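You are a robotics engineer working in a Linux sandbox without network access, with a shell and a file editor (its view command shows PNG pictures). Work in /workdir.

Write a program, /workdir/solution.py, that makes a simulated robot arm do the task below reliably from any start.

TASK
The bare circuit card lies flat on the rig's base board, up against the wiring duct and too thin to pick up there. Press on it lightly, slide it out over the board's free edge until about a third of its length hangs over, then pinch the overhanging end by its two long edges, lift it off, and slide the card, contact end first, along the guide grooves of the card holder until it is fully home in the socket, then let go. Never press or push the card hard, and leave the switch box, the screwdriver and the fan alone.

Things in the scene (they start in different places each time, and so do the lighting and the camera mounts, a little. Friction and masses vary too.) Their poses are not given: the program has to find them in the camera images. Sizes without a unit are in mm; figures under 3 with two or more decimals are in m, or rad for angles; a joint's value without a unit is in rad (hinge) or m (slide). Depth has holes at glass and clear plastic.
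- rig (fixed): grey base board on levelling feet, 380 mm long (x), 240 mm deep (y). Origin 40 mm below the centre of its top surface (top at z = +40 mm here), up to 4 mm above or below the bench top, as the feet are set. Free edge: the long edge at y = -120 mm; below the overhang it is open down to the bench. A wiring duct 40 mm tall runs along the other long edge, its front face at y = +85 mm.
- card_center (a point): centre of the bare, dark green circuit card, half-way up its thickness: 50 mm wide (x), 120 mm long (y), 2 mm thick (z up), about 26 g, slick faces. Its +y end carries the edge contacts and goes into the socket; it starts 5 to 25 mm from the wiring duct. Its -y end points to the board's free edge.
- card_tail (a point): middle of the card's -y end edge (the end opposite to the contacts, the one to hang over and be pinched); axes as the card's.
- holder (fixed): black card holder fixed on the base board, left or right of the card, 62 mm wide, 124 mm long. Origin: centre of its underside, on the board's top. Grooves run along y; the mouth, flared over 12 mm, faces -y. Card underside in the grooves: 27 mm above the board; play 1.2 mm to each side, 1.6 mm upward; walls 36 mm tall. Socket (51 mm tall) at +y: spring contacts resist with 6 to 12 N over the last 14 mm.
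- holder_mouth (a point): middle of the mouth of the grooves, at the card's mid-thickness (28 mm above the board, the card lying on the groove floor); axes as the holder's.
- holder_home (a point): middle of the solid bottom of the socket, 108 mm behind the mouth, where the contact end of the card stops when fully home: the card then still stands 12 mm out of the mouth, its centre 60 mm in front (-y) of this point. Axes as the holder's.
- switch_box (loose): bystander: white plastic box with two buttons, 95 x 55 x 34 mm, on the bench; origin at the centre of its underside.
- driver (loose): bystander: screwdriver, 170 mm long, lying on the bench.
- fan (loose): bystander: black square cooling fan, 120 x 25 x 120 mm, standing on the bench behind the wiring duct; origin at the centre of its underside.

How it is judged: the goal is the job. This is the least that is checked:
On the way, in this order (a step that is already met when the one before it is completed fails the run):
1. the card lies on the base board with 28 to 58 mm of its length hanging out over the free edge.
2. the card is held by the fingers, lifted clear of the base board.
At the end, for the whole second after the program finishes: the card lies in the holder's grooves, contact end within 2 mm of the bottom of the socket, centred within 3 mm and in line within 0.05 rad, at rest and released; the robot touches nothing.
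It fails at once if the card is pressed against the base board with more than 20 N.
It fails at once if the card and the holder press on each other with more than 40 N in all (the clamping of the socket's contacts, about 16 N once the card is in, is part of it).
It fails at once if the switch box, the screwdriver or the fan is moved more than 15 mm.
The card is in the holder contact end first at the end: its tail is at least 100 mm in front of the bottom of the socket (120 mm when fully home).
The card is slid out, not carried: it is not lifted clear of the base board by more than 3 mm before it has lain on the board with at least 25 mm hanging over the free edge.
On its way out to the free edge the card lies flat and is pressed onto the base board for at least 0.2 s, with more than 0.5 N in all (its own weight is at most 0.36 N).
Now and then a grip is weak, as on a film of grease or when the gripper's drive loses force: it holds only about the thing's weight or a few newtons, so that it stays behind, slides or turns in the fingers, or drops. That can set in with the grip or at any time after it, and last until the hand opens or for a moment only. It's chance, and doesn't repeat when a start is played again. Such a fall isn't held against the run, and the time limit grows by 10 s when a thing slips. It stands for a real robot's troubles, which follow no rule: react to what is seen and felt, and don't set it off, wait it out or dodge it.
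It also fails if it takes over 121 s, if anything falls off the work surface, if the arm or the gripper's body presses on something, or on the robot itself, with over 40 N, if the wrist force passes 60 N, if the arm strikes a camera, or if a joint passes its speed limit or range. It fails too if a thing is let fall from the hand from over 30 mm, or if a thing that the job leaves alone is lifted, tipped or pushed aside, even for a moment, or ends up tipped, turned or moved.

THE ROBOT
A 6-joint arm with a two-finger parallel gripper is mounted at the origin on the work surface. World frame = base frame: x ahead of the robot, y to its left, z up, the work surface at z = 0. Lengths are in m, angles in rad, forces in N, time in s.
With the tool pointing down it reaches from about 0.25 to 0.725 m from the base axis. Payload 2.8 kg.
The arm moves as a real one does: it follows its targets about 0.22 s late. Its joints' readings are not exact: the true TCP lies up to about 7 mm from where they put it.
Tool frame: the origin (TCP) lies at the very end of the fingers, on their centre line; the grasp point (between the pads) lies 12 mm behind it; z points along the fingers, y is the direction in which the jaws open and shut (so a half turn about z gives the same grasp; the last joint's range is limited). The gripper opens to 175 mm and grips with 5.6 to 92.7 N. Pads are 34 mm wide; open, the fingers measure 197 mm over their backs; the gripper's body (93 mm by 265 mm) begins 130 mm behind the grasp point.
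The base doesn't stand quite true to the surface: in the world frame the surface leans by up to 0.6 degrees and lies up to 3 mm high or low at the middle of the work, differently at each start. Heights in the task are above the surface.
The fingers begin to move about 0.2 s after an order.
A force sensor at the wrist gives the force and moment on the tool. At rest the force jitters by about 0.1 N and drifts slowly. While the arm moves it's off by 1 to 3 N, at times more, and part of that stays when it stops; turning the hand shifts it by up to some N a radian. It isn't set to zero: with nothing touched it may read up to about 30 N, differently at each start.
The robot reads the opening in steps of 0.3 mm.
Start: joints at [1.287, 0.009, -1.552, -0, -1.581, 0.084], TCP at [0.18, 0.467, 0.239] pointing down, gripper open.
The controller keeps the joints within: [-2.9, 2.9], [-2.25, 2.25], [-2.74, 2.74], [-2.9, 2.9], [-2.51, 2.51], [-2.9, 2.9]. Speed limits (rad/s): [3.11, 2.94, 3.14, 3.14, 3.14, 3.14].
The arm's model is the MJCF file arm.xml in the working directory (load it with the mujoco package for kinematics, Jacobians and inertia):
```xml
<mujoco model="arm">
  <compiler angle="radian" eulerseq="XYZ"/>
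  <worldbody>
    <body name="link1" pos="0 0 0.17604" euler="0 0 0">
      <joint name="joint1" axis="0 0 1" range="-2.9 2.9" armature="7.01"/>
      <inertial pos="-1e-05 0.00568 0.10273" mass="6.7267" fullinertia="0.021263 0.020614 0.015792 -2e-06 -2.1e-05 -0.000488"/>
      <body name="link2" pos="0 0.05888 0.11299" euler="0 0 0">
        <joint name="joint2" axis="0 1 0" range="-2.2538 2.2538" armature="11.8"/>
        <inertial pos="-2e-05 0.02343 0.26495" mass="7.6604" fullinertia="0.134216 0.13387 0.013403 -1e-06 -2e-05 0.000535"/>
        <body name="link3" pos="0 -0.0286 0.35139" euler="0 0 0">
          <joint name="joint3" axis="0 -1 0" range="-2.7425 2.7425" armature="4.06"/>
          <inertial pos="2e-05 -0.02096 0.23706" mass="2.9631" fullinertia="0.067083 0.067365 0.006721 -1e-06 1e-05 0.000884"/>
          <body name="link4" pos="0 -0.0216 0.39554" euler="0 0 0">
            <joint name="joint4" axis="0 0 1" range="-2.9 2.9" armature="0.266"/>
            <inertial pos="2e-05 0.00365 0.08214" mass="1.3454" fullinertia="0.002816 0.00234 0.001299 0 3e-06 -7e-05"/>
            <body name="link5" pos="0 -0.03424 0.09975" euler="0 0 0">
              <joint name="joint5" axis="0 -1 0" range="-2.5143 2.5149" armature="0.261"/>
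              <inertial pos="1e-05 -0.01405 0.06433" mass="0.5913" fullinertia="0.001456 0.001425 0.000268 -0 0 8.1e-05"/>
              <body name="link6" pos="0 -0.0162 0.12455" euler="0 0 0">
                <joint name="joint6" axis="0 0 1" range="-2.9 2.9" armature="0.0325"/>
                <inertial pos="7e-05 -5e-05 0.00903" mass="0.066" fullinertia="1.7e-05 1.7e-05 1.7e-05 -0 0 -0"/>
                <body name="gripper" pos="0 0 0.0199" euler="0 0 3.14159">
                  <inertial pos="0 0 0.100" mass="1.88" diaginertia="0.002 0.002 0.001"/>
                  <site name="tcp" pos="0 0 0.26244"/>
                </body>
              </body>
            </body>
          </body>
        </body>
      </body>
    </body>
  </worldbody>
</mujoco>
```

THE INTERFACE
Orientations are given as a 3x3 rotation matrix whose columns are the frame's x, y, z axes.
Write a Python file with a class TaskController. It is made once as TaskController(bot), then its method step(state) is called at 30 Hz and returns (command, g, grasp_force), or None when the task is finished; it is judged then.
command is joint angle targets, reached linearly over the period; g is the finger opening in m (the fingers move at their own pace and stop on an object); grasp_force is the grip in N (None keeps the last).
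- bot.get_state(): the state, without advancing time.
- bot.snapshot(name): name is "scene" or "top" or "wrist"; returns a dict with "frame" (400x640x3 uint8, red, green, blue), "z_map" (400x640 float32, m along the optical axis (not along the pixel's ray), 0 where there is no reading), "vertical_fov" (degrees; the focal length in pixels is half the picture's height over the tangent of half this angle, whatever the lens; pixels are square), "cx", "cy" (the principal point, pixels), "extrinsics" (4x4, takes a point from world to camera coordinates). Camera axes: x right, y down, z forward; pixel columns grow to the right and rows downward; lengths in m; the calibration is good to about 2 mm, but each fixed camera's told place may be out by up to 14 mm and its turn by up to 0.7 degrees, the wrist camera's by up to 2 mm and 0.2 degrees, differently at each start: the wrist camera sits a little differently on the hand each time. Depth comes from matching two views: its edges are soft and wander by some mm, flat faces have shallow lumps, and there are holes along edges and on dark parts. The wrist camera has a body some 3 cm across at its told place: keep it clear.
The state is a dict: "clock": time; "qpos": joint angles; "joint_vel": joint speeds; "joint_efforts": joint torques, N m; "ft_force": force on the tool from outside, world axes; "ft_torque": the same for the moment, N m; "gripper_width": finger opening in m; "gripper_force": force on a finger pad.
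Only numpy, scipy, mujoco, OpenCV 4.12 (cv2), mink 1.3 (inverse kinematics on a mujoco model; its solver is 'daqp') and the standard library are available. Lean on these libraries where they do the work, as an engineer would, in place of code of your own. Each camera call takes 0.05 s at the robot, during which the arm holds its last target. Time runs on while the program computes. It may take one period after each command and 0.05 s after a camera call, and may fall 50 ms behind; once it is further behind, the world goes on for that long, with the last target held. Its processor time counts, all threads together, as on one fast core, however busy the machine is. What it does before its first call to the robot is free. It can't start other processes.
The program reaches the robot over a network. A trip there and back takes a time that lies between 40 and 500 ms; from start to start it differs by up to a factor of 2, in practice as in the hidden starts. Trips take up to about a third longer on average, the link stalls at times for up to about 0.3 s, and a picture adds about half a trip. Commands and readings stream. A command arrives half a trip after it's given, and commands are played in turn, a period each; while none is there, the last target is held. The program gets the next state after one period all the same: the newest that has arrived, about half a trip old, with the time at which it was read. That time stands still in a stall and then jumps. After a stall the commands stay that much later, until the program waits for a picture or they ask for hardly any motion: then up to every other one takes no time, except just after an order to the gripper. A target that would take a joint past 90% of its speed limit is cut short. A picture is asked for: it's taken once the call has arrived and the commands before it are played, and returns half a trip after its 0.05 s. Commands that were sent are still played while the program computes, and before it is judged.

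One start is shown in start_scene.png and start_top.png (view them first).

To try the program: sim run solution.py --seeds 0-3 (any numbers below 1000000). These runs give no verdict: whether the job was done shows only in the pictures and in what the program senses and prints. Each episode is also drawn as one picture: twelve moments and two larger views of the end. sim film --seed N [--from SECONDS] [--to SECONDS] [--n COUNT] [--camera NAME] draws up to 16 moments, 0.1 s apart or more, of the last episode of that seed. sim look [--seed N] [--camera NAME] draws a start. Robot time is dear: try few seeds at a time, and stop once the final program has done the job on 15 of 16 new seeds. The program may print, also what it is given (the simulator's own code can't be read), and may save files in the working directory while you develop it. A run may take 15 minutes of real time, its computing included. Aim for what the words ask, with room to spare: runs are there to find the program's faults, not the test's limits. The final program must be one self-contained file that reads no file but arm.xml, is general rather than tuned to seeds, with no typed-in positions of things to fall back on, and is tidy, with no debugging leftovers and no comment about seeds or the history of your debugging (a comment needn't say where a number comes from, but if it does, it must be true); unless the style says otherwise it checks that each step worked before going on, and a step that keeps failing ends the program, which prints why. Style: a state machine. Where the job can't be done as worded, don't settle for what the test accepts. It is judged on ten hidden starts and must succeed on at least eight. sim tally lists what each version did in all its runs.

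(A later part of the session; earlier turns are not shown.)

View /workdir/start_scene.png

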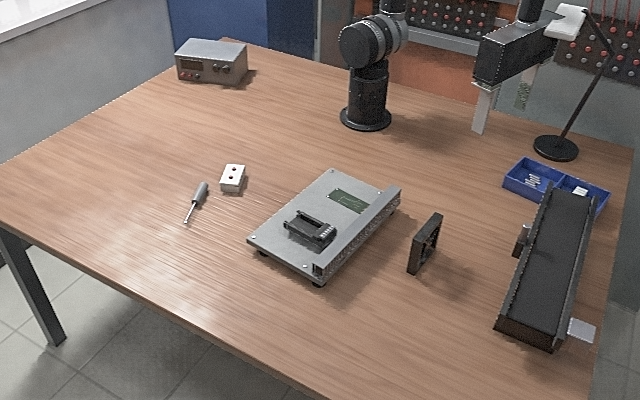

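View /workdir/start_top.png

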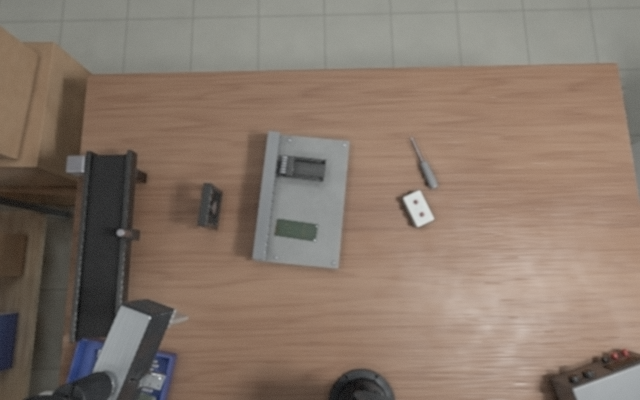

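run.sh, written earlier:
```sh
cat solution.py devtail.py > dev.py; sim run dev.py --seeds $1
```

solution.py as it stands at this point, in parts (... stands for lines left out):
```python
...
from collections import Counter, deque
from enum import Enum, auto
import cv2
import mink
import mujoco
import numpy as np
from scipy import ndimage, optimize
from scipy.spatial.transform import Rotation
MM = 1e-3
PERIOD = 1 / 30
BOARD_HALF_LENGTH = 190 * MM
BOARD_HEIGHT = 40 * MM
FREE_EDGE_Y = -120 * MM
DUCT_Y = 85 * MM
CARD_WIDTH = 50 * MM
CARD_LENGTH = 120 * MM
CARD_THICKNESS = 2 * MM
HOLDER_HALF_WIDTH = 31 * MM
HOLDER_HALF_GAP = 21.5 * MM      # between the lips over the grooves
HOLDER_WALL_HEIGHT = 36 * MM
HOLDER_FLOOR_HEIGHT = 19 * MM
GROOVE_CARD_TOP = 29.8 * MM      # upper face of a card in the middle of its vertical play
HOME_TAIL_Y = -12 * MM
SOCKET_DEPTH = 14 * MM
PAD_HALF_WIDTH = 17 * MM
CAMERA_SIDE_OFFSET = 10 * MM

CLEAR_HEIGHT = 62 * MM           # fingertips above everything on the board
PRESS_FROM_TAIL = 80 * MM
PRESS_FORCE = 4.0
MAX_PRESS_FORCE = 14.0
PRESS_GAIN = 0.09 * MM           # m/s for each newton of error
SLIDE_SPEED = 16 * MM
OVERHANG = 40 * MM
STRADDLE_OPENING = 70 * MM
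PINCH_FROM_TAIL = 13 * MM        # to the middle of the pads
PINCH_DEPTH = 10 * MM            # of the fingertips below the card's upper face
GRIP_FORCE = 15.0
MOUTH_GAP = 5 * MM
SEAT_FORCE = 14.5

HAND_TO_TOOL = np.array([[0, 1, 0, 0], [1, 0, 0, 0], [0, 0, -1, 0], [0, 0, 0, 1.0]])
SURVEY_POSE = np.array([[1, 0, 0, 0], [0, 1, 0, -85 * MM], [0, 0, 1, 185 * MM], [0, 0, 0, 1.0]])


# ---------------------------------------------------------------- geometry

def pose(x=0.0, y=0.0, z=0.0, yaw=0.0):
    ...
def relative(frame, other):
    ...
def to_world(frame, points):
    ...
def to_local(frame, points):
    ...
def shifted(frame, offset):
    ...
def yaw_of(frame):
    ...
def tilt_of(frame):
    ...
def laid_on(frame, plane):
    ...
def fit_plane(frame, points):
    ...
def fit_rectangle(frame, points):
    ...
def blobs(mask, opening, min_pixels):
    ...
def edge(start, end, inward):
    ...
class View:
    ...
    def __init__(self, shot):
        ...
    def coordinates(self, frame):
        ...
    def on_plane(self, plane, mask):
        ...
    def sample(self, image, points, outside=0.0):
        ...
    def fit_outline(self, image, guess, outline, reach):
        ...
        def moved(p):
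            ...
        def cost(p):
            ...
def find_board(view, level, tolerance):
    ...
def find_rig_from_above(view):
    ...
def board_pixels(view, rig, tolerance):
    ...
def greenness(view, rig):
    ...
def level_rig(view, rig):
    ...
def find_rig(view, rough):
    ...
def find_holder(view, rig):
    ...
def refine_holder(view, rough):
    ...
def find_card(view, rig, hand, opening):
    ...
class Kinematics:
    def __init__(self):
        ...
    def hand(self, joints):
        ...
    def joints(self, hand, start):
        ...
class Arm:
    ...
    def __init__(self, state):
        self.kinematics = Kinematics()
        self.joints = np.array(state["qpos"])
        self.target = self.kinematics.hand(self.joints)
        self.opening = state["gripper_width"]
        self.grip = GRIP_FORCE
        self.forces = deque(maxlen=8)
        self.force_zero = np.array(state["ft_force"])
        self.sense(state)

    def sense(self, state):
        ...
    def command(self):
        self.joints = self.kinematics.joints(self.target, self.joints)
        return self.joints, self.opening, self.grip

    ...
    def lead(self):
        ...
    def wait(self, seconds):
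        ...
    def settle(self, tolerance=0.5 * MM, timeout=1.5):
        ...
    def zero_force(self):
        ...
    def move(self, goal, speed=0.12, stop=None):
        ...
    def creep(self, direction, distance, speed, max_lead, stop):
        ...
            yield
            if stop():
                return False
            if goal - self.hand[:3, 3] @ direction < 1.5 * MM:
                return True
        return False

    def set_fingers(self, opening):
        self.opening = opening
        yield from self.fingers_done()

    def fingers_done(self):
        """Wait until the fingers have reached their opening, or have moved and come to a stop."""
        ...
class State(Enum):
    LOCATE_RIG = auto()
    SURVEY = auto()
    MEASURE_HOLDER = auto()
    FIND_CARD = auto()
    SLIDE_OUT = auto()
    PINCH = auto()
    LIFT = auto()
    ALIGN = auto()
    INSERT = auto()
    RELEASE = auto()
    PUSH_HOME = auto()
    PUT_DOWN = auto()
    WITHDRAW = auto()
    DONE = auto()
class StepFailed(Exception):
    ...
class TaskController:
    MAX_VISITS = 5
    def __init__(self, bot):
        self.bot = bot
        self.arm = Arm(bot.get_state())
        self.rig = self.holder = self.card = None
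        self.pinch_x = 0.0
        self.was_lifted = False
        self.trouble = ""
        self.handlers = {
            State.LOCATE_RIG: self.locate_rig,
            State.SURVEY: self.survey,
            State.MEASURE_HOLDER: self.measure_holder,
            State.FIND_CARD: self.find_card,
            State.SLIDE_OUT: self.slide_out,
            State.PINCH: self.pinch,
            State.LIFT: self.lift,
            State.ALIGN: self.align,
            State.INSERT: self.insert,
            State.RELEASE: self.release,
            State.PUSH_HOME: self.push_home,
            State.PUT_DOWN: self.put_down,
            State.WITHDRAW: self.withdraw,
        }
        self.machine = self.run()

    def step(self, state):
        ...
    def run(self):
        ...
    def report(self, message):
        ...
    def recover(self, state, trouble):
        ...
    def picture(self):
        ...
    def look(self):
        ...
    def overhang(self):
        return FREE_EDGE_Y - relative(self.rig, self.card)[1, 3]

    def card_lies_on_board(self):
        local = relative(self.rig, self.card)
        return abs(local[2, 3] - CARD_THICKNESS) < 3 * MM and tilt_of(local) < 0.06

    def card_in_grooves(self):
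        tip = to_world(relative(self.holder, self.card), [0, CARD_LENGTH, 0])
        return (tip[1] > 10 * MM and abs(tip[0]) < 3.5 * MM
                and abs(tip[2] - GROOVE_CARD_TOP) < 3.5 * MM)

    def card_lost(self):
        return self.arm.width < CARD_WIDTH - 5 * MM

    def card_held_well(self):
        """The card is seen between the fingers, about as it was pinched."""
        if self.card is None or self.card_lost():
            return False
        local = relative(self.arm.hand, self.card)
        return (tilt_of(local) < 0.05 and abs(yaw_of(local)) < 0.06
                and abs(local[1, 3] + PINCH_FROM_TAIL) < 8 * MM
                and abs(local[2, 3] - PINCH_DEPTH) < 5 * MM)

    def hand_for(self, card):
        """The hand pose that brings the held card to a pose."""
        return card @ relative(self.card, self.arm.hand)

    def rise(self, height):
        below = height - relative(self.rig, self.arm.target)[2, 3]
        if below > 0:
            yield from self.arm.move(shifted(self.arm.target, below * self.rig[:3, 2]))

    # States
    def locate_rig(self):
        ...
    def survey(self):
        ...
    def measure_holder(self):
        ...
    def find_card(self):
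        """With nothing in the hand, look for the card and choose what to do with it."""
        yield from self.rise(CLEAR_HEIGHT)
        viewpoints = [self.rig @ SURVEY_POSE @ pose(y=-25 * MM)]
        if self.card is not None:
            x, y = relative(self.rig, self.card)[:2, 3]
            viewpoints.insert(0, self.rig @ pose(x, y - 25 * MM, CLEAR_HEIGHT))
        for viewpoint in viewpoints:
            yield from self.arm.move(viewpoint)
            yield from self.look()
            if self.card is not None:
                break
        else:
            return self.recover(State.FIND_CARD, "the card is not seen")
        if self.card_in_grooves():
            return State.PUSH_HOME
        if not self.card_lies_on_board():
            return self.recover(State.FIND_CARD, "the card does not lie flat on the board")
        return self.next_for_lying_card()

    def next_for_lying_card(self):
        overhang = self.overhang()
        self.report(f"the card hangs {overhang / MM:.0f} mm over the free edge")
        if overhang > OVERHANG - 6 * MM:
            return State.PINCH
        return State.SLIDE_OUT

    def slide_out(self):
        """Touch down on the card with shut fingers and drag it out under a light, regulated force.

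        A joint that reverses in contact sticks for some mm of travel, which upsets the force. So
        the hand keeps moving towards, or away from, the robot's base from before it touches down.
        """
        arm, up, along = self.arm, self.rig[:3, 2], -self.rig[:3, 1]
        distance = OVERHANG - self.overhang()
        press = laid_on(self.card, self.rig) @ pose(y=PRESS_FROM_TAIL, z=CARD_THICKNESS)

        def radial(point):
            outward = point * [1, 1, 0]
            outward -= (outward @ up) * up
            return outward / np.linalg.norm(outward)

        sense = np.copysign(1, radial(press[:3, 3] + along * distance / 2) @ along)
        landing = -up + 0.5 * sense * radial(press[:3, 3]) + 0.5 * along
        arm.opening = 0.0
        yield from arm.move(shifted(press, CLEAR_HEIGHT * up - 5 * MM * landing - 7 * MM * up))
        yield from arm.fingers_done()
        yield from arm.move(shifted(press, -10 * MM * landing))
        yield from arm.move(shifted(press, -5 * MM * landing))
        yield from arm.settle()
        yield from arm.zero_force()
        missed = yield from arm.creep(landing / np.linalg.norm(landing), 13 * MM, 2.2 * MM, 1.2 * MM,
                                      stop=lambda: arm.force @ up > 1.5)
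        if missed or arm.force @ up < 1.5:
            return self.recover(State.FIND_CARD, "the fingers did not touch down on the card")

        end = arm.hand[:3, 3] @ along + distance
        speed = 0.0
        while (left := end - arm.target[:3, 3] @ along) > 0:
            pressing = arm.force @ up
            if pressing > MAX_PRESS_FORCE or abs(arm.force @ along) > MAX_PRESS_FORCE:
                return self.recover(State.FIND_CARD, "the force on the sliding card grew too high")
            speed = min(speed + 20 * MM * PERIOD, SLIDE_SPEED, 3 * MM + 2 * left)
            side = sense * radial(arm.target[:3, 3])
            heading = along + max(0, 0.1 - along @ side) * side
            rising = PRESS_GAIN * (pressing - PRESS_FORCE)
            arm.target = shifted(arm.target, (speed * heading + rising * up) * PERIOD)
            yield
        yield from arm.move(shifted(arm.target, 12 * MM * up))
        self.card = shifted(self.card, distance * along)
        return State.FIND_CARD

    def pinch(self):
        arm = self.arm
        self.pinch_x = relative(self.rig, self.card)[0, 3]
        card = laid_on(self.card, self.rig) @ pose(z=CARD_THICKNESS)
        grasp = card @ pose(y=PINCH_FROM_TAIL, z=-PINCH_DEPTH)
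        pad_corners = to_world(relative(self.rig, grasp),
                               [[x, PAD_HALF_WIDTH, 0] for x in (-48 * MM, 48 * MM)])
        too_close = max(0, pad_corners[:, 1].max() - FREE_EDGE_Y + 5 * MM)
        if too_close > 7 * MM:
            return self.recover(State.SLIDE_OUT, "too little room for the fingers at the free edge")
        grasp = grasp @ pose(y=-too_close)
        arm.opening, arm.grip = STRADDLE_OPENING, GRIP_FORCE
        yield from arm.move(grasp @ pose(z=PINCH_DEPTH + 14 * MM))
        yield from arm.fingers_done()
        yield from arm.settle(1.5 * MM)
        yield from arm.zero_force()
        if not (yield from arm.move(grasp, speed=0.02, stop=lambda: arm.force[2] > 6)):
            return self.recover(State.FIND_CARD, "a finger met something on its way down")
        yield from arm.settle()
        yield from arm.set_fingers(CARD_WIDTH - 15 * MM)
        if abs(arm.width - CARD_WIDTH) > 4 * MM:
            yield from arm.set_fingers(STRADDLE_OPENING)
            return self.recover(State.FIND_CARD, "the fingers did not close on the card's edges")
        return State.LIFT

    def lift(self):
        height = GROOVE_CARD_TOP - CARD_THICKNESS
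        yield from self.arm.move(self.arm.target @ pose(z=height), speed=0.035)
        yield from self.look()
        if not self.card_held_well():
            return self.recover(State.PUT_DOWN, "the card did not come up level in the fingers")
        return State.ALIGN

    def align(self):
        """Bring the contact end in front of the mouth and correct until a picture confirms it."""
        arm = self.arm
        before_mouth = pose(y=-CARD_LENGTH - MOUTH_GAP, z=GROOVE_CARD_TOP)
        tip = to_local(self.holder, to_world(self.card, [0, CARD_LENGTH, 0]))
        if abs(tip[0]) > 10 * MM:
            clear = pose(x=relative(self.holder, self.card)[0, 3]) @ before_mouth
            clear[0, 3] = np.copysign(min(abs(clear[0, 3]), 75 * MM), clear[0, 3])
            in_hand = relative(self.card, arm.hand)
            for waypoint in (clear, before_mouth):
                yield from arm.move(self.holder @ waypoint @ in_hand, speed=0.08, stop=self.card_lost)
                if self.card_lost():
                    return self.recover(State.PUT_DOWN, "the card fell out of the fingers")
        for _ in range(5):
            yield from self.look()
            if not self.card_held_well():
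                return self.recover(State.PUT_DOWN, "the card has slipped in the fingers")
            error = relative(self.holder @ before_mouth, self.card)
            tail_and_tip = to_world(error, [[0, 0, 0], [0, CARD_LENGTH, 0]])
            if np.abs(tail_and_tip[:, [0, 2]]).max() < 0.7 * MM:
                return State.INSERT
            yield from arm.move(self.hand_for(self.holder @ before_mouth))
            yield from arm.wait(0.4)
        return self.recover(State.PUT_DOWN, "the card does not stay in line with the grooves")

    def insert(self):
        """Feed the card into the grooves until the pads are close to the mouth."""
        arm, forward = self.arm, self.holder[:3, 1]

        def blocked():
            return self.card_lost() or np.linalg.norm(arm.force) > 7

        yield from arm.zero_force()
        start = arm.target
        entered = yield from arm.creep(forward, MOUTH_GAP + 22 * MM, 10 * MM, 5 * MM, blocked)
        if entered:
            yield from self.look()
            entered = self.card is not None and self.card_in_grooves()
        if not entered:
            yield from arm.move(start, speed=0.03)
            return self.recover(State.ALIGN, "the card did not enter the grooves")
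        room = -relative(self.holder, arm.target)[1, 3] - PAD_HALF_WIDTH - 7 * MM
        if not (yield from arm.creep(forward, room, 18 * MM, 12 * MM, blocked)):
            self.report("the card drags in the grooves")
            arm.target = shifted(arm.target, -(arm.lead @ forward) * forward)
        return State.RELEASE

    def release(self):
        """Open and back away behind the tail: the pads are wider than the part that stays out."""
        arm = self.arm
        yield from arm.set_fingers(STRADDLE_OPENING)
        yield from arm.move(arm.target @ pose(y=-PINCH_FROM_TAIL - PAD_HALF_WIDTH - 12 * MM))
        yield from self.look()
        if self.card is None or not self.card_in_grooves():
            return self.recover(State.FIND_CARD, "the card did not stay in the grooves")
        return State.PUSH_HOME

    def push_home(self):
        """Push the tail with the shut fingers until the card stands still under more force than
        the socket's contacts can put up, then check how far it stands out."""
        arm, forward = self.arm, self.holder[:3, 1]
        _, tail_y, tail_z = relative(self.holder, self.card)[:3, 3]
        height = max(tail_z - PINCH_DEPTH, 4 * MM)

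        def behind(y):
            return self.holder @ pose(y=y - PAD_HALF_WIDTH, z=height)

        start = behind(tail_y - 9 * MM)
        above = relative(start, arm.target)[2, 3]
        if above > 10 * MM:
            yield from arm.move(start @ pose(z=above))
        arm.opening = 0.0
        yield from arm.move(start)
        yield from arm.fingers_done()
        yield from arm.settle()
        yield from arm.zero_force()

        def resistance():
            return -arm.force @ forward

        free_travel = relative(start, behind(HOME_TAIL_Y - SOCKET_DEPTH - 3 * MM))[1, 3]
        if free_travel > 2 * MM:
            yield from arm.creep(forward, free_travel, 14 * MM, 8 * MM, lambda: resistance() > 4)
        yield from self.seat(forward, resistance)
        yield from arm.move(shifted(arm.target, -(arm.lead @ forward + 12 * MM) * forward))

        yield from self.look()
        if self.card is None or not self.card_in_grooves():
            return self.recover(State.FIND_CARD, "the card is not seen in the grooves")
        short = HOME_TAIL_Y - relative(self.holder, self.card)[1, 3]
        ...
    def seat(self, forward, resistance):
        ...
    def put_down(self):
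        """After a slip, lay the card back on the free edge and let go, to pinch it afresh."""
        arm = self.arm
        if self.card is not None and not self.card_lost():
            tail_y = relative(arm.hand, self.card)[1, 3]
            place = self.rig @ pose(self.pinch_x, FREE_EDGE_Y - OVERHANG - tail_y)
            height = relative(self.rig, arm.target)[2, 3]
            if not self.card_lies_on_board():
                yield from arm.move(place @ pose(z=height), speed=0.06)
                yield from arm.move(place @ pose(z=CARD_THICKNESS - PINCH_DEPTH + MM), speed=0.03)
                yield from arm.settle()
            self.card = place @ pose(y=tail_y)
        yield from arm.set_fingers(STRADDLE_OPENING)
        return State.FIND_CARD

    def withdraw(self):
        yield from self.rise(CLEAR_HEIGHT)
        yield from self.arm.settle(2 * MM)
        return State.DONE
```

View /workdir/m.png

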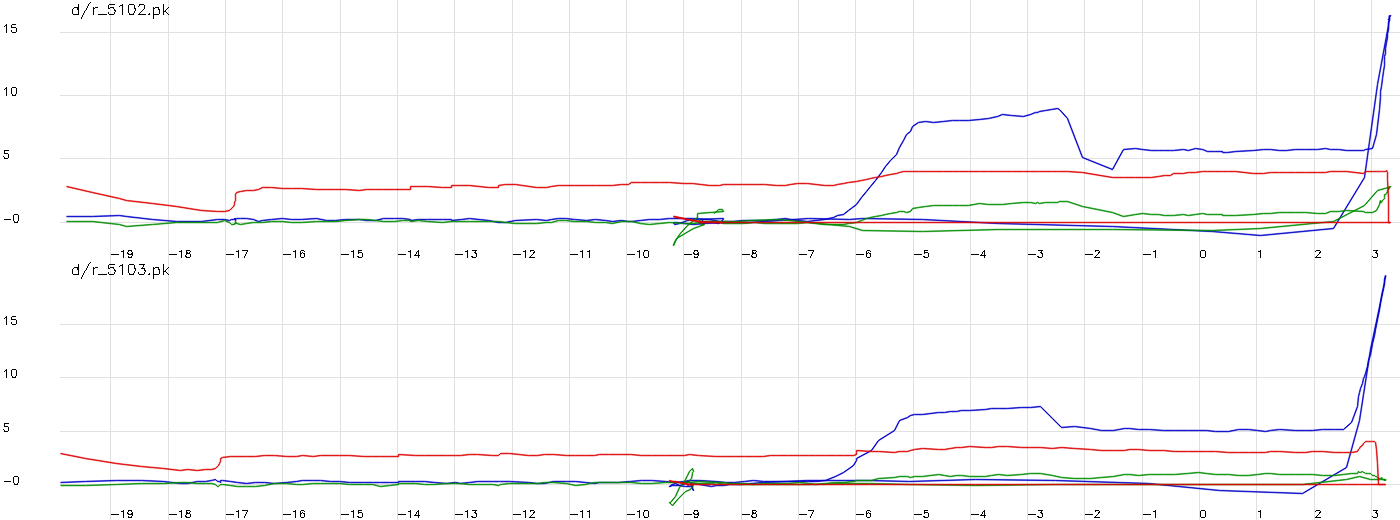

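```bash
cd /workdir; python - <<'E'
s=open('solution.py').read()
def rep(a,b):
    global s
    assert s.count(a)==1,(s.count(a),a); s=s.replace(a,b)
def between(a,b,new):
    global s
    i=s.index(a); j=s.index(b,i); s=s[:i]+new+s[j:]
rep("GRIP_FORCE = 15.0","GRIP_FORCE = 20.0")
rep("SEAT_FORCE = 14.5","SEAT_FORCE = 14.0                # more than the socket's contacts resist with")
between("    def card_in_grooves","    def card_lost",'''    def tip(self):
        """The card's contact end in the holder's frame."""
        return to_world(relative(self.holder, self.card), [0, CARD_LENGTH, 0])

    def card_in_grooves(self):
        """The card passes the inner end of the flare at the height of the grooves, about level."""
        if self.card is None:
            return False
        local = relative(self.holder, self.card)
        x, _, z = to_world(local, [0, FLARE_LENGTH - local[1, 3], 0])
        return (self.tip()[1] > FLARE_LENGTH and abs(x) < 3 * MM
                and abs(z - GROOVE_CARD_TOP) < 3 * MM and tilt_of(local) < 0.12)

    def card_leans_on_holder(self):
        x, y, z = self.tip()
        return (abs(x) < HOLDER_HALF_WIDTH + CARD_WIDTH / 2 and y > -2 * MM and z > 10 * MM
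                and tilt_of(relative(self.rig, self.card)) < 0.45)

''')
rep("SOCKET_DEPTH = 14 * MM\n","FLARE_LENGTH = 12 * MM\nSOCKET_DEPTH = 14 * MM\n")
rep('''        if not self.card_lies_on_board():
            return self.recover(State.FIND_CARD, "the card does not lie flat on the board")
        return self.next_for_lying_card()

    def next_for_lying_card(self):
        overhang = self.overhang()
        self.report(f"the card hangs {overhang / MM:.0f} mm over the free edge")
        if overhang > OVERHANG - 6 * MM:
            return State.PINCH
        return State.SLIDE_OUT
''','''        if self.card_lies_on_board():
            return self.next_for_lying_card()
        if self.card_leans_on_holder():
            return State.PINCH
        return self.recover(State.FIND_CARD, "the card is neither on the board nor on the holder")

    def next_for_lying_card(self):
        overhang = self.overhang()
        self.report(f"the card's overhang is {overhang / MM:.0f} mm")
        if overhang > OVERHANG - 7 * MM and self.choose_grasp() is not None:
            return State.PINCH
        return State.SLIDE_OUT
''')
rep("        distance = OVERHANG - self.overhang()\n","        distance = max(OVERHANG - self.overhang(), 3 * MM)\n")
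rep("yield from arm.move(shifted(press, -5 * MM * landing))","yield from arm.move(shifted(press, -5 * MM * landing), speed=0.01)")
rep("13 * MM, 2.2 * MM","16 * MM, 2.2 * MM")
rep("        end = arm.hand[:3, 3] @ along + distance\n","        end = arm.target[:3, 3] @ along + distance\n")
between("    def pinch(self):","    def seat(",'''    def pinch(self):
        arm = self.arm
        grasp = self.choose_grasp()
        if grasp is None:
            return self.recover(State.FIND_CARD, "there is no room for the fingers at the card's tail")
        arm.opening = STRADDLE_OPENING
        yield from arm.move(grasp @ pose(z=PINCH_DEPTH + 14 * MM))
        yield from arm.fingers_done()
        yield from arm.settle(1.5 * MM)
        yield from arm.zero_force()
        if not (yield from arm.move(grasp, speed=0.02, stop=lambda: arm.force[2] > 6)):
            return self.recover(State.FIND_CARD, "a finger met something on its way down")
        yield from arm.settle()
        yield from arm.set_fingers(CARD_WIDTH - 15 * MM)
        if abs(arm.width - CARD_WIDTH) > 4 * MM:
            yield from arm.set_fingers(STRADDLE_OPENING)
            return self.recover(State.FIND_CARD, "the fingers did not close on the card's edges")
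        self.pinched = relative(arm.hand, self.card)
        return State.LIFT

    def lift(self):
        arm = self.arm
        if self.card_lies_on_board():
            goal = arm.target @ pose(z=GROOVE_CARD_TOP - CARD_THICKNESS)
        else:
            heading = yaw_of(relative(self.holder, self.card))
            goal = self.hand_for(self.holder @ pose(*self.tip(), heading) @ pose(y=-CARD_LENGTH))
        yield from arm.move(goal, speed=0.035)
        yield from self.look()
        if not self.card_held_well():
            return self.recover(State.PUT_DOWN, "the card did not come up level in the fingers")
        return State.INSERT if self.card_in_grooves() else State.ALIGN

    def align(self):
        """Bring the contact end in front of the mouth and correct until a picture confirms it."""
        arm = self.arm
        before_mouth = pose(y=-CARD_LENGTH - MOUTH_GAP, z=GROOVE_CARD_TOP)
        in_hand = relative(self.card, arm.hand)
        yield from self.back_out_of_holder()
        x = relative(self.holder, self.card)[0, 3]
        for side in (np.clip(x, -BESIDE_HOLDER, BESIDE_HOLDER), 0):
            goal = self.holder @ pose(x=side) @ before_mouth @ in_hand
            if not (yield from arm.move(goal, speed=0.08, stop=self.card_lost)):
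                return self.recover(State.PUT_DOWN, "the card fell out of the fingers")
        for _ in range(5):
            yield from self.look()
            if not self.card_held_well():
                return self.recover(State.PUT_DOWN, "the card has slipped in the fingers")
            error = relative(self.holder @ before_mouth, self.card)
            tail_and_tip = to_world(error, [[0, 0, 0], [0, CARD_LENGTH, 0]])
            if np.abs(tail_and_tip[:, [0, 2]]).max() < 0.8 * MM:
                return State.INSERT
            yield from arm.move(self.hand_for(self.holder @ before_mouth))
            yield from arm.wait(0.4)
        return self.recover(State.PUT_DOWN, "the card does not stay in line with the grooves")

    def insert(self):
        """Feed the card into the grooves until the pads are close to the mouth."""
        arm, forward = self.arm, self.holder[:3, 1]

        def blocked():
            return self.card_lost() or np.linalg.norm(arm.force) > 6

        yield from arm.zero_force()
        entry = max(FLARE_LENGTH + 10 * MM - self.tip()[1], 2 * MM)
        if not (yield from arm.creep(forward, entry, 10 * MM, 4 * MM, blocked)):
            yield from arm.relax(forward, 4 * MM)
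        yield from self.look()
        if not self.card_in_grooves():
            retry = State.ALIGN if self.card_held_well() else State.PUT_DOWN
            return self.recover(retry, "the card did not enter the grooves")
        room = -relative(self.holder, arm.target)[1, 3] - PAD_HALF_WIDTH - 6 * MM
        if not (yield from arm.creep(forward, room, 18 * MM, 10 * MM, blocked)):
            self.report("the card drags in the grooves")
            yield from arm.relax(forward, 0)
        return State.RELEASE

    def release(self):
        """Open and back away behind the tail: the pads are wider than the part that stays out."""
        arm = self.arm
        yield from arm.set_fingers(STRADDLE_OPENING)
        yield from arm.move(arm.target @ pose(y=-PINCH_FROM_TAIL - PAD_HALF_WIDTH - 8 * MM))
        yield from self.look()
        if not self.card_in_grooves():
            return self.recover(State.FIND_CARD, "the card did not stay in the grooves")
        return State.PUSH_HOME

    def push_home(self):
        """Push the tail home with the shut fingers, then check how far it stands out."""
        arm, forward = self.arm, self.holder[:3, 1]
        _, tail_y, tail_z = relative(self.holder, self.card)[:3, 3]
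        start = self.holder @ pose(y=tail_y - PAD_HALF_WIDTH - 7 * MM,
                                   z=max(tail_z - PINCH_DEPTH, 4 * MM))
        above = relative(start, arm.target)[2, 3]
        if above > 10 * MM:
            yield from arm.move(start @ pose(z=above))
        yield from arm.move(start)
        yield from arm.set_fingers(0.0)
        yield from arm.settle()
        yield from arm.zero_force()

        free_travel = HOME_TAIL_Y - SOCKET_DEPTH - tail_y + 7 * MM
        if free_travel > 2 * MM:
            yield from arm.creep(forward, free_travel, 14 * MM, 7 * MM,
                                 stop=lambda: -arm.force @ forward > 4)
        yield from self.seat(forward)
        yield from arm.relax(forward, 12 * MM)

        yield from self.look()
        if not self.card_in_grooves():
            return self.recover(State.FIND_CARD, "the card is not seen in the grooves")
        tail_y = relative(self.holder, self.card)[1, 3]
        self.report(f"the tail stands {-tail_y / MM:.1f} mm out of the mouth")
        if tail_y < HOME_TAIL_Y - 1.8 * MM:
            return self.recover(State.PUSH_HOME, "the card is not fully home")
        return State.WITHDRAW

''')
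between("    def seat(","    def withdraw",'''    def seat(self, forward):
        """Advance on a short lead, lengthened slowly whenever the hand has all but stopped.

        The contacts resist most while they spread, then evenly; once past them, a rise above
        that even resistance is the bottom of the socket.
        """
        arm, places = self.arm, deque(maxlen=12)
        max_lead, limit, first_touch = 2.8 * MM, SEAT_FORCE, np.inf
        for _ in range(round(15 / PERIOD)):
            resistance = -arm.force @ forward
            place = relative(self.holder, arm.hand)[1, 3] + PAD_HALF_WIDTH
            places.append(place)
            if resistance > 2.5:
                first_touch = min(first_touch, place)
            if place > first_touch + 6 * MM:
                limit = min(limit, max(resistance, 4) + 4)
            slow = len(places) == places.maxlen and place - places[0] < 0.45 * MM
            if resistance > (limit if slow else limit + 3) or place > HOME_TAIL_Y + 9 * MM:
                return
            if slow:
                max_lead += 0.8 * MM * PERIOD
            step = np.clip(max_lead - arm.lead @ forward, 0, 5 * MM * PERIOD)
            arm.target = shifted(arm.target, step * forward)
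            yield

    def put_down(self):
        """After a slip, lay the card back over the free edge and let go, to pinch it afresh."""
        arm = self.arm
        if self.card is not None and not self.card_lost() and not self.card_lies_on_board():
            tail = relative(arm.hand, self.card)[:3, 3]
            yield from self.back_out_of_holder()
            x = relative(self.holder, arm.target)[0, 3]
            if abs(x) < BESIDE_HOLDER:
                room = -np.sign(relative(self.rig, self.holder)[0, 3])
                aside = (room * BESIDE_HOLDER - x) * self.holder[:3, 0]
                yield from arm.move(shifted(arm.target, aside), speed=0.06, stop=self.card_lost)
            x, _, z = relative(self.rig, arm.target)[:3, 3]
            place = self.rig @ pose(x, FREE_EDGE_Y - OVERHANG - tail[1])
            low = place @ pose(z=CARD_THICKNESS + MM - min(tail[2], PINCH_DEPTH))
            if not self.fingers_clear(low):
                low = place @ pose(z=4 * MM)
            if not self.card_lost():
                yield from arm.move(place @ pose(z=z), speed=0.05)
                yield from arm.zero_force()
                yield from arm.move(low, speed=0.025, stop=lambda: arm.force[2] > 7)
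                yield from arm.settle(timeout=0.8)
        self.card = arm.target @ pose(y=-PINCH_FROM_TAIL)
        yield from arm.set_fingers(STRADDLE_OPENING)
        return State.FIND_CARD

''')
rep('''    def rise(self, height):''','''    # Placing the hand

    def fingers_clear(self, hand):
        """The open fingertips are clear of the bench, and above the board or beyond its edge."""
        reach = STRADDLE_OPENING / 2 + FINGER_THICKNESS
        corners = [[x, y, 0] for x in (-reach, reach) for y in (-PAD_HALF_WIDTH, PAD_HALF_WIDTH)]
        _, y, z = to_world(relative(self.rig, hand), corners).T
        return (z.min() > 8 * MM - BOARD_HEIGHT
                and (z.min() > 3.5 * MM or y.max() < FREE_EDGE_Y - 4 * MM))

    def choose_grasp(self):
        """The fullest pinch on the card's tail that there is room for, or None."""
        card = self.card
        if self.card_lies_on_board():
            card = laid_on(card, self.rig) @ pose(z=CARD_THICKNESS)
        for back in np.arange(0, 13, 2) * MM:
            for depth in (PINCH_DEPTH, PINCH_DEPTH - 4 * MM):
                grasp = card @ pose(y=PINCH_FROM_TAIL - back, z=-depth)
                if self.fingers_clear(grasp):
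                    return grasp
        return None

    def back_out_of_holder(self):
        """Draw the held card straight back if its contact end is at or in the mouth."""
        x, y, _ = self.tip()
        if abs(x) < BESIDE_HOLDER - 15 * MM and y > -MOUTH_GAP + 2 * MM:
            back = -(y + MOUTH_GAP) * self.holder[:3, 1]
            yield from self.arm.move(shifted(self.arm.target, back), speed=0.025)

@@HANDFOR@@    def rise(self, height):''')
i=s.index("    def hand_for"); j=s.index("    # Placing the hand"); hf=s[i:j]; s=s[:i]+s[j:]; rep("@@HANDFOR@@",hf)
rep('''                and abs(local[1, 3] + PINCH_FROM_TAIL) < 8 * MM
                and abs(local[2, 3] - PINCH_DEPTH) < 5 * MM)''','''                and np.abs(local[:3, 3] - self.pinched[:3, 3]).max() < 5 * MM)''')
rep("""        self.pinch_x = 0.0
        self.was_lifted = False
""","""        self.pinched = None
""")
rep("PAD_HALF_WIDTH = 17 * MM\n","PAD_HALF_WIDTH = 17 * MM\nFINGER_THICKNESS = 11 * MM\n")
rep("MOUTH_GAP = 5 * MM\n","MOUTH_GAP = 5 * MM\nBESIDE_HOLDER = 80 * MM          # from the holder's centre line, where a card can pass it\n")
rep('''    def set_fingers(self''','''    def relax(self, direction, back):
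        """Take back the lead that pushes in a direction, and retreat by a distance."""
        yield from self.move(shifted(self.target, -(self.lead @ direction + back) * direction))

    def set_fingers(self''')
rep("        self.grip = GRIP_FORCE\n","")
rep("self.opening, self.grip","self.opening, GRIP_FORCE")
open('solution.py','w').write(s)
E
sh run.sh 2-7
```

```text
seed 2: ran (68.4 s, 0.66 s of it while the program computed)
  peaks (forces smoothed over 0.04 s; joint_speed as a share of its limit): {'wrist_N': 18.26, 'joint_speed': 0.34}
  printed:
       0.0 s  LOCATE_RIG
       0.3 s  SURVEY
       4.0 s  MEASURE_HOLDER
          pic 2 in holder [156.6, 6.0, 1.9, 0.6, 3.9, -22.0] in hand [166.5, 50.9, -59.6, 0.6, 3.8, -22.0] w 0.3
       6.3 s  the card's overhang is -70 mm
       6.3 s  SLIDE_OUT
      23.4 s  FIND_CARD
          pic 3 in holder [159.0, -103.7, 1.9, 1.5, 0.3, -20.6] in hand [-0.1, 27.3, -61.9, -0.3, 0.4, -58.5] w 0.3
      26.2 s  the card's overhang is 38 mm
      26.2 s  PINCH
      30.3 s  LIFT
          pic 4 in holder [158.6, -102.7, 1.9, 0.9, -2.7, -20.0] in hand [-0.4, -12.1, -17.9, 0.2, -3.1, 0.4] w 34.9
      32.2 s  the card did not come up level in the fingers
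      32.2 s  PUT_DOWN
      33.0 s  FIND_CARD
          pic 5 in holder [159.1, -103.5, 1.9, 0.9, 2.5, -21.1] in hand [0.4, 25.2, -60.0, 1.5, 2.0, -59.2] w 70.1
      35.1 s  the card's overhang is 37 mm
      35.1 s  PINCH
      39.3 s  LIFT
          pic 6 in holder [159.8, -103.1, 29.3, -0.4, 0.4, -7.6] in hand [0.7, -12.6, 9.4, -0.2, 0.1, 13.4] w 49.6
      41.1 s  ALIGN
          pic 7 in holder [0.1, -124.9, 28.2, -0.3, -0.9, 2.0] in hand [0.8, -12.5, 9.5, -0.4, -0.5, 15.4] w 49.6
          pic 8 in holder [-0.1, -124.7, 29.8, -0.7, -0.4, 0.3] in hand [0.8, -12.5, 9.5, -0.4, -1.0, 15.1] w 49.6
      45.9 s  INSERT
          pic 9 in holder [-0.0, -98.1, 29.8, -0.3, -0.4, -0.8] in hand [0.8, -12.3, 9.5, 0.2, -1.0, 14.6] w 49.6
      54.2 s  RELEASE
          pic 10 in holder [0.6, -37.8, 28.9, -0.1, -1.4, 23.3] in hand [1.6, 23.4, 8.6, 1.8, -2.8, 38.3] w 70.1
      56.4 s  PUSH_HOME
          pic 11 in holder [0.2, -12.7, 28.9, 0.6, -3.2, -14.7] in hand [0.2, 25.3, 10.0, 0.7, -3.2, -14.6] w 0.3
      65.8 s  the tail stands 12.7 mm out of the mouth
      65.8 s  WITHDRAW
      66.8 s  done
    saved d/r_7305.pk
seed 3: ran (60.71 s, 0.62 s of it while the program computed)
  peaks (forces smoothed over 0.04 s; joint_speed as a share of its limit): {'wrist_N': 19.05, 'joint_speed': 0.37}
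  printed:
       0.0 s  LOCATE_RIG
       0.4 s  SURVEY
       4.1 s  MEASURE_HOLDER
          pic 2 in holder [181.1, -6.8, 2.0, 1.0, 4.7, -49.3] in hand [191.1, 38.1, -59.6, 1.3, 5.1, -49.3] w 0.3
       6.7 s  the card's overhang is -61 mm
       6.7 s  SLIDE_OUT
      23.6 s  FIND_CARD
          pic 3 in holder [176.5, -105.9, 2.0, -0.1, 3.3, -42.5] in hand [-1.6, 27.1, -61.5, -3.0, 3.3, -40.1] w 0.3
      26.6 s  the card's overhang is 38 mm
      26.6 s  PINCH
      30.7 s  LIFT
          pic 4 in holder [176.8, -105.8, 29.6, -0.9, 2.7, -35.4] in hand [0.3, -12.9, 9.7, 0.5, 2.6, 7.2] w 49.6
      32.5 s  ALIGN
          pic 5 in holder [-0.3, -124.4, 28.7, -0.8, -0.5, -3.9] in hand [-0.0, -12.3, 9.7, -0.1, 2.5, 3.3] w 49.6
          pic 6 in holder [0.2, -125.1, 29.8, 1.4, -2.3, 0.9] in hand [0.0, -12.3, 9.7, 0.4, 1.0, 4.2] w 49.6
      37.3 s  INSERT
          pic 7 in holder [1.0, -98.2, 29.7, 0.8, -0.5, 18.9] in hand [1.0, -12.6, 9.8, 0.6, 1.6, 22.3] w 49.6
      46.1 s  RELEASE
          pic 8 in holder [0.4, -37.7, 29.0, -0.2, 1.5, 15.0] in hand [0.3, 23.2, 9.2, 0.9, 3.8, 17.9] w 70.1
      48.3 s  PUSH_HOME
          pic 9 in holder [-0.7, -12.6, 29.0, -0.3, 0.6, 33.3] in hand [-0.5, 26.6, 10.1, 0.2, -0.0, 33.3] w 0.3
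      58.0 s  the tail stands 12.6 mm out of the mouth
      58.0 s  WITHDRAW
      59.1 s  done
    saved d/r_7304.pk
seed 4: ran (58.11 s, 0.58 s of it while the program computed)
  peaks (forces smoothed over 0.04 s; joint_speed as a share of its limit): {'wrist_N': 20.23, 'joint_speed': 0.34}
  printed:
       0.0 s  LOCATE_RIG
       0.3 s  SURVEY
       4.0 s  MEASURE_HOLDER
          pic 2 in holder [172.6, 3.5, 2.1, 0.1, 2.5, -45.6] in hand [182.5, 48.5, -59.2, -0.2, 2.5, -45.6] w 0.3
       6.2 s  the card's overhang is -69 mm
       6.2 s  SLIDE_OUT
      21.8 s  FIND_CARD
          pic 3 in holder [168.4, -104.5, 2.0, -0.4, 1.5, -37.7] in hand [-0.7, 27.2, -61.6, -2.1, 1.5, -38.6] w 0.3
      24.5 s  the card's overhang is 38 mm
      24.5 s  PINCH
      28.6 s  LIFT
          pic 4 in holder [168.6, -104.5, 29.7, -1.1, 0.4, -31.3] in hand [0.2, -13.0, 9.9, -0.4, 0.6, 6.5] w 49.6
      30.4 s  ALIGN
          pic 5 in holder [0.0, -125.6, 28.5, -1.3, -1.1, -1.4] in hand [0.2, -13.6, 10.1, -1.6, -0.4, 5.1] w 49.6
          pic 6 in holder [-0.0, -124.9, 29.7, 0.4, 1.0, -0.0] in hand [0.1, -13.5, 10.0, -1.3, 0.7, 5.1] w 49.6
      35.3 s  INSERT
          pic 7 in holder [-0.6, -98.0, 29.7, 1.4, 0.7, -13.3] in hand [-0.4, -13.5, 10.0, -0.2, 0.2, -8.1] w 49.6
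      43.9 s  RELEASE
          pic 8 in holder [0.2, -38.3, 29.1, -0.1, 0.9, -16.4] in hand [0.4, 22.7, 9.5, -0.9, 0.2, -11.6] w 70.1
      46.1 s  PUSH_HOME
          pic 9 in holder [0.8, -12.3, 29.1, 0.2, 1.0, -29.6] in hand [0.7, 27.2, 10.0, 0.3, 1.1, -29.5] w 0.3
      55.5 s  the tail stands 12.3 mm out of the mouth
      55.5 s  WITHDRAW
      56.6 s  done
    saved d/r_7311.pk
seed 5: ran (57.09 s, 0.59 s of it while the program computed)
  peaks (forces smoothed over 0.04 s; joint_speed as a share of its limit): {'wrist_N': 15.88, 'joint_speed': 0.34}
  printed:
       0.0 s  LOCATE_RIG
       0.5 s  SURVEY
       4.2 s  MEASURE_HOLDER
          pic 2 in holder [-169.8, -7.7, 2.1, -0.5, -1.6, -36.9] in hand [-159.8, 37.3, -60.6, -0.9, -1.5, -36.9] w 0.3
       6.5 s  the card's overhang is -69 mm
       6.5 s  SLIDE_OUT
      20.8 s  FIND_CARD
          pic 3 in holder [-164.9, -119.1, 2.2, -1.5, -0.1, -31.2] in hand [-0.5, 25.3, -58.4, -2.1, -0.7, -53.7] w 0.3
      23.5 s  the card's overhang is 40 mm
      23.5 s  PINCH
      27.6 s  LIFT
          pic 4 in holder [-164.0, -118.3, 29.7, -1.7, -1.0, -18.4] in hand [0.9, -12.3, 9.8, -0.9, -0.9, 12.5] w 49.6
      29.5 s  ALIGN
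          pic 5 in holder [-0.1, -124.9, 31.3, 1.6, 0.4, -1.7] in hand [0.9, -12.3, 9.9, -0.3, -0.8, 10.7] w 49.6
          pic 6 in holder [-0.2, -125.5, 29.8, 1.3, 1.7, -4.6] in hand [0.6, -12.3, 9.8, 0.4, 0.9, 7.1] w 49.6
      34.2 s  INSERT
          pic 7 in holder [0.4, -97.4, 29.8, -0.7, -0.7, 5.3] in hand [1.3, -12.2, 9.8, -0.4, -1.4, 16.1] w 49.6
      43.0 s  RELEASE
          pic 8 in holder [0.8, -37.5, 29.0, 0.9, 2.7, 36.7] in hand [1.6, 23.5, 9.2, 1.6, 1.8, 47.0] w 70.1
      45.1 s  PUSH_HOME
          pic 9 in holder [0.1, -12.2, 29.1, -0.2, -0.4, -29.4] in hand [0.1, 28.2, 10.1, 0.1, -0.4, -29.4] w 0.3
      54.4 s  the tail stands 12.2 mm out of the mouth
      54.4 s  WITHDRAW
      55.5 s  done
    saved d/r_7309.pk
seed 6: ran (64.18 s, 0.47 s of it while the program computed)
  peaks (forces smoothed over 0.04 s; joint_speed as a share of its limit): {'wrist_N': 15.95, 'joint_speed': 0.36}
  printed:
       0.0 s  LOCATE_RIG
       0.4 s  SURVEY
       4.4 s  MEASURE_HOLDER
          pic 2 no card
       7.2 s  FIND_CARD
          pic 3 in holder [-159.9, 17.1, 2.0, 1.3, -1.0, -51.3] in hand [-71.1, 62.9, -183.0, 1.4, -1.5, -18.0] w 0.3
       9.9 s  the card's overhang is -73 mm
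       9.9 s  SLIDE_OUT
      25.1 s  FIND_CARD
          pic 4 in holder [-164.6, -94.0, 1.9, 2.4, 2.5, -55.4] in hand [-1.0, 26.6, -59.3, 0.7, 3.3, -22.2] w 0.3
      28.3 s  the card's overhang is 38 mm
      28.3 s  PINCH
      32.6 s  LIFT
          pic 5 in holder [-164.0, -94.3, 29.7, -1.4, 2.1, -45.3] in hand [0.6, -13.3, 10.3, -1.3, 1.7, 10.1] w 49.6
      34.5 s  ALIGN
          pic 6 in holder [-0.0, -124.7, 31.2, 0.4, -1.2, 0.4] in hand [0.6, -12.8, 10.4, -1.8, 0.3, 10.7] w 49.6
          pic 7 in holder [-0.2, -124.7, 29.6, 1.4, 0.4, 1.0] in hand [0.6, -12.9, 10.3, -1.2, -0.1, 11.3] w 49.6
      39.3 s  INSERT
          pic 8 in holder [-0.0, -98.4, 29.7, -0.2, 0.9, -1.1] in hand [0.6, -12.8, 10.3, -2.0, 1.2, 9.5] w 49.6
      48.8 s  RELEASE
          pic 9 in holder [0.9, -38.1, 29.1, 0.9, 2.2, 28.9] in hand [1.5, 22.7, 9.8, -0.3, 2.4, 39.6] w 70.1
      51.5 s  PUSH_HOME
          pic 10 in holder [1.0, -12.5, 29.1, 0.7, 3.0, -16.9] in hand [1.0, 26.6, 10.0, 1.3, 3.0, -16.9] w 0.3
      61.5 s  the tail stands 12.5 mm out of the mouth
      61.5 s  WITHDRAW
      62.6 s  done
    saved d/r_9005.pk
seed 7: ran (61.21 s, 0.38 s of it while the program computed)
  peaks (forces smoothed over 0.04 s; joint_speed as a share of its limit): {'wrist_N': 21.22, 'joint_speed': 0.34}
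  printed:
       0.0 s  LOCATE_RIG
       0.3 s  SURVEY
       4.0 s  MEASURE_HOLDER
          pic 2 no card
       6.5 s  FIND_CARD
          pic 3 in holder [182.2, -2.7, 2.1, -2.9, -10.0, 60.8] in hand [92.8, 58.4, -184.3, -4.8, -9.7, 40.7] w 0.3
       9.2 s  the card's overhang is -68 mm
       9.2 s  SLIDE_OUT
      24.7 s  FIND_CARD
          pic 4 in holder [182.3, -109.7, 2.0, 1.3, -3.8, 56.5] in hand [-2.1, 26.3, -60.8, -0.8, -3.8, 36.4] w 0.3
      27.5 s  the card's overhang is 39 mm
      27.5 s  PINCH
      31.7 s  LIFT
          pic 5 in holder [181.7, -108.2, 29.8, -1.6, -0.6, 57.8] in hand [-0.5, -11.6, 10.2, -0.9, -0.7, 1.2] w 49.6
      33.5 s  ALIGN
          pic 6 in holder [0.1, -125.5, 28.0, 0.0, -1.6, -1.2] in hand [-0.5, -12.0, 10.2, -0.3, -1.8, 0.0] w 49.6
          pic 7 in holder [0.1, -124.5, 29.8, -0.0, 0.6, 0.4] in hand [-0.5, -11.6, 10.2, -0.6, -1.2, 0.7] w 49.6
      38.2 s  INSERT
          pic 8 in holder [-0.0, -98.0, 29.9, -0.6, 2.2, 0.8] in hand [-0.5, -11.6, 10.3, -0.5, 0.3, 0.9] w 49.6
      46.8 s  RELEASE
          pic 9 in holder [-0.1, -37.7, 29.1, 1.0, -2.4, 2.5] in hand [-0.5, 23.6, 9.7, 2.2, -4.4, 1.7] w 70.1
      48.9 s  PUSH_HOME
          pic 10 in holder [-0.9, -12.4, 29.2, -0.4, -2.3, 25.5] in hand [-1.0, 26.0, 10.1, 0.5, -1.8, 25.5] w 0.3
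      58.6 s  the tail stands 12.4 mm out of the mouth
      58.6 s  WITHDRAW
      59.6 s  done
    saved d/r_9008.pk
seed 2 drawn, picture: /workdir/pics/film_13_2.png
seed 3 drawn, picture: /workdir/pics/film_13_3.png
seed 4 drawn, picture: /workdir/pics/film_13_4.png
seed 5 drawn, picture: /workdir/pics/film_13_5.png
seed 6 drawn, picture: /workdir/pics/film_13_6.png
seed 7 drawn, picture: /workdir/pics/film_13_7.png
6 run
```

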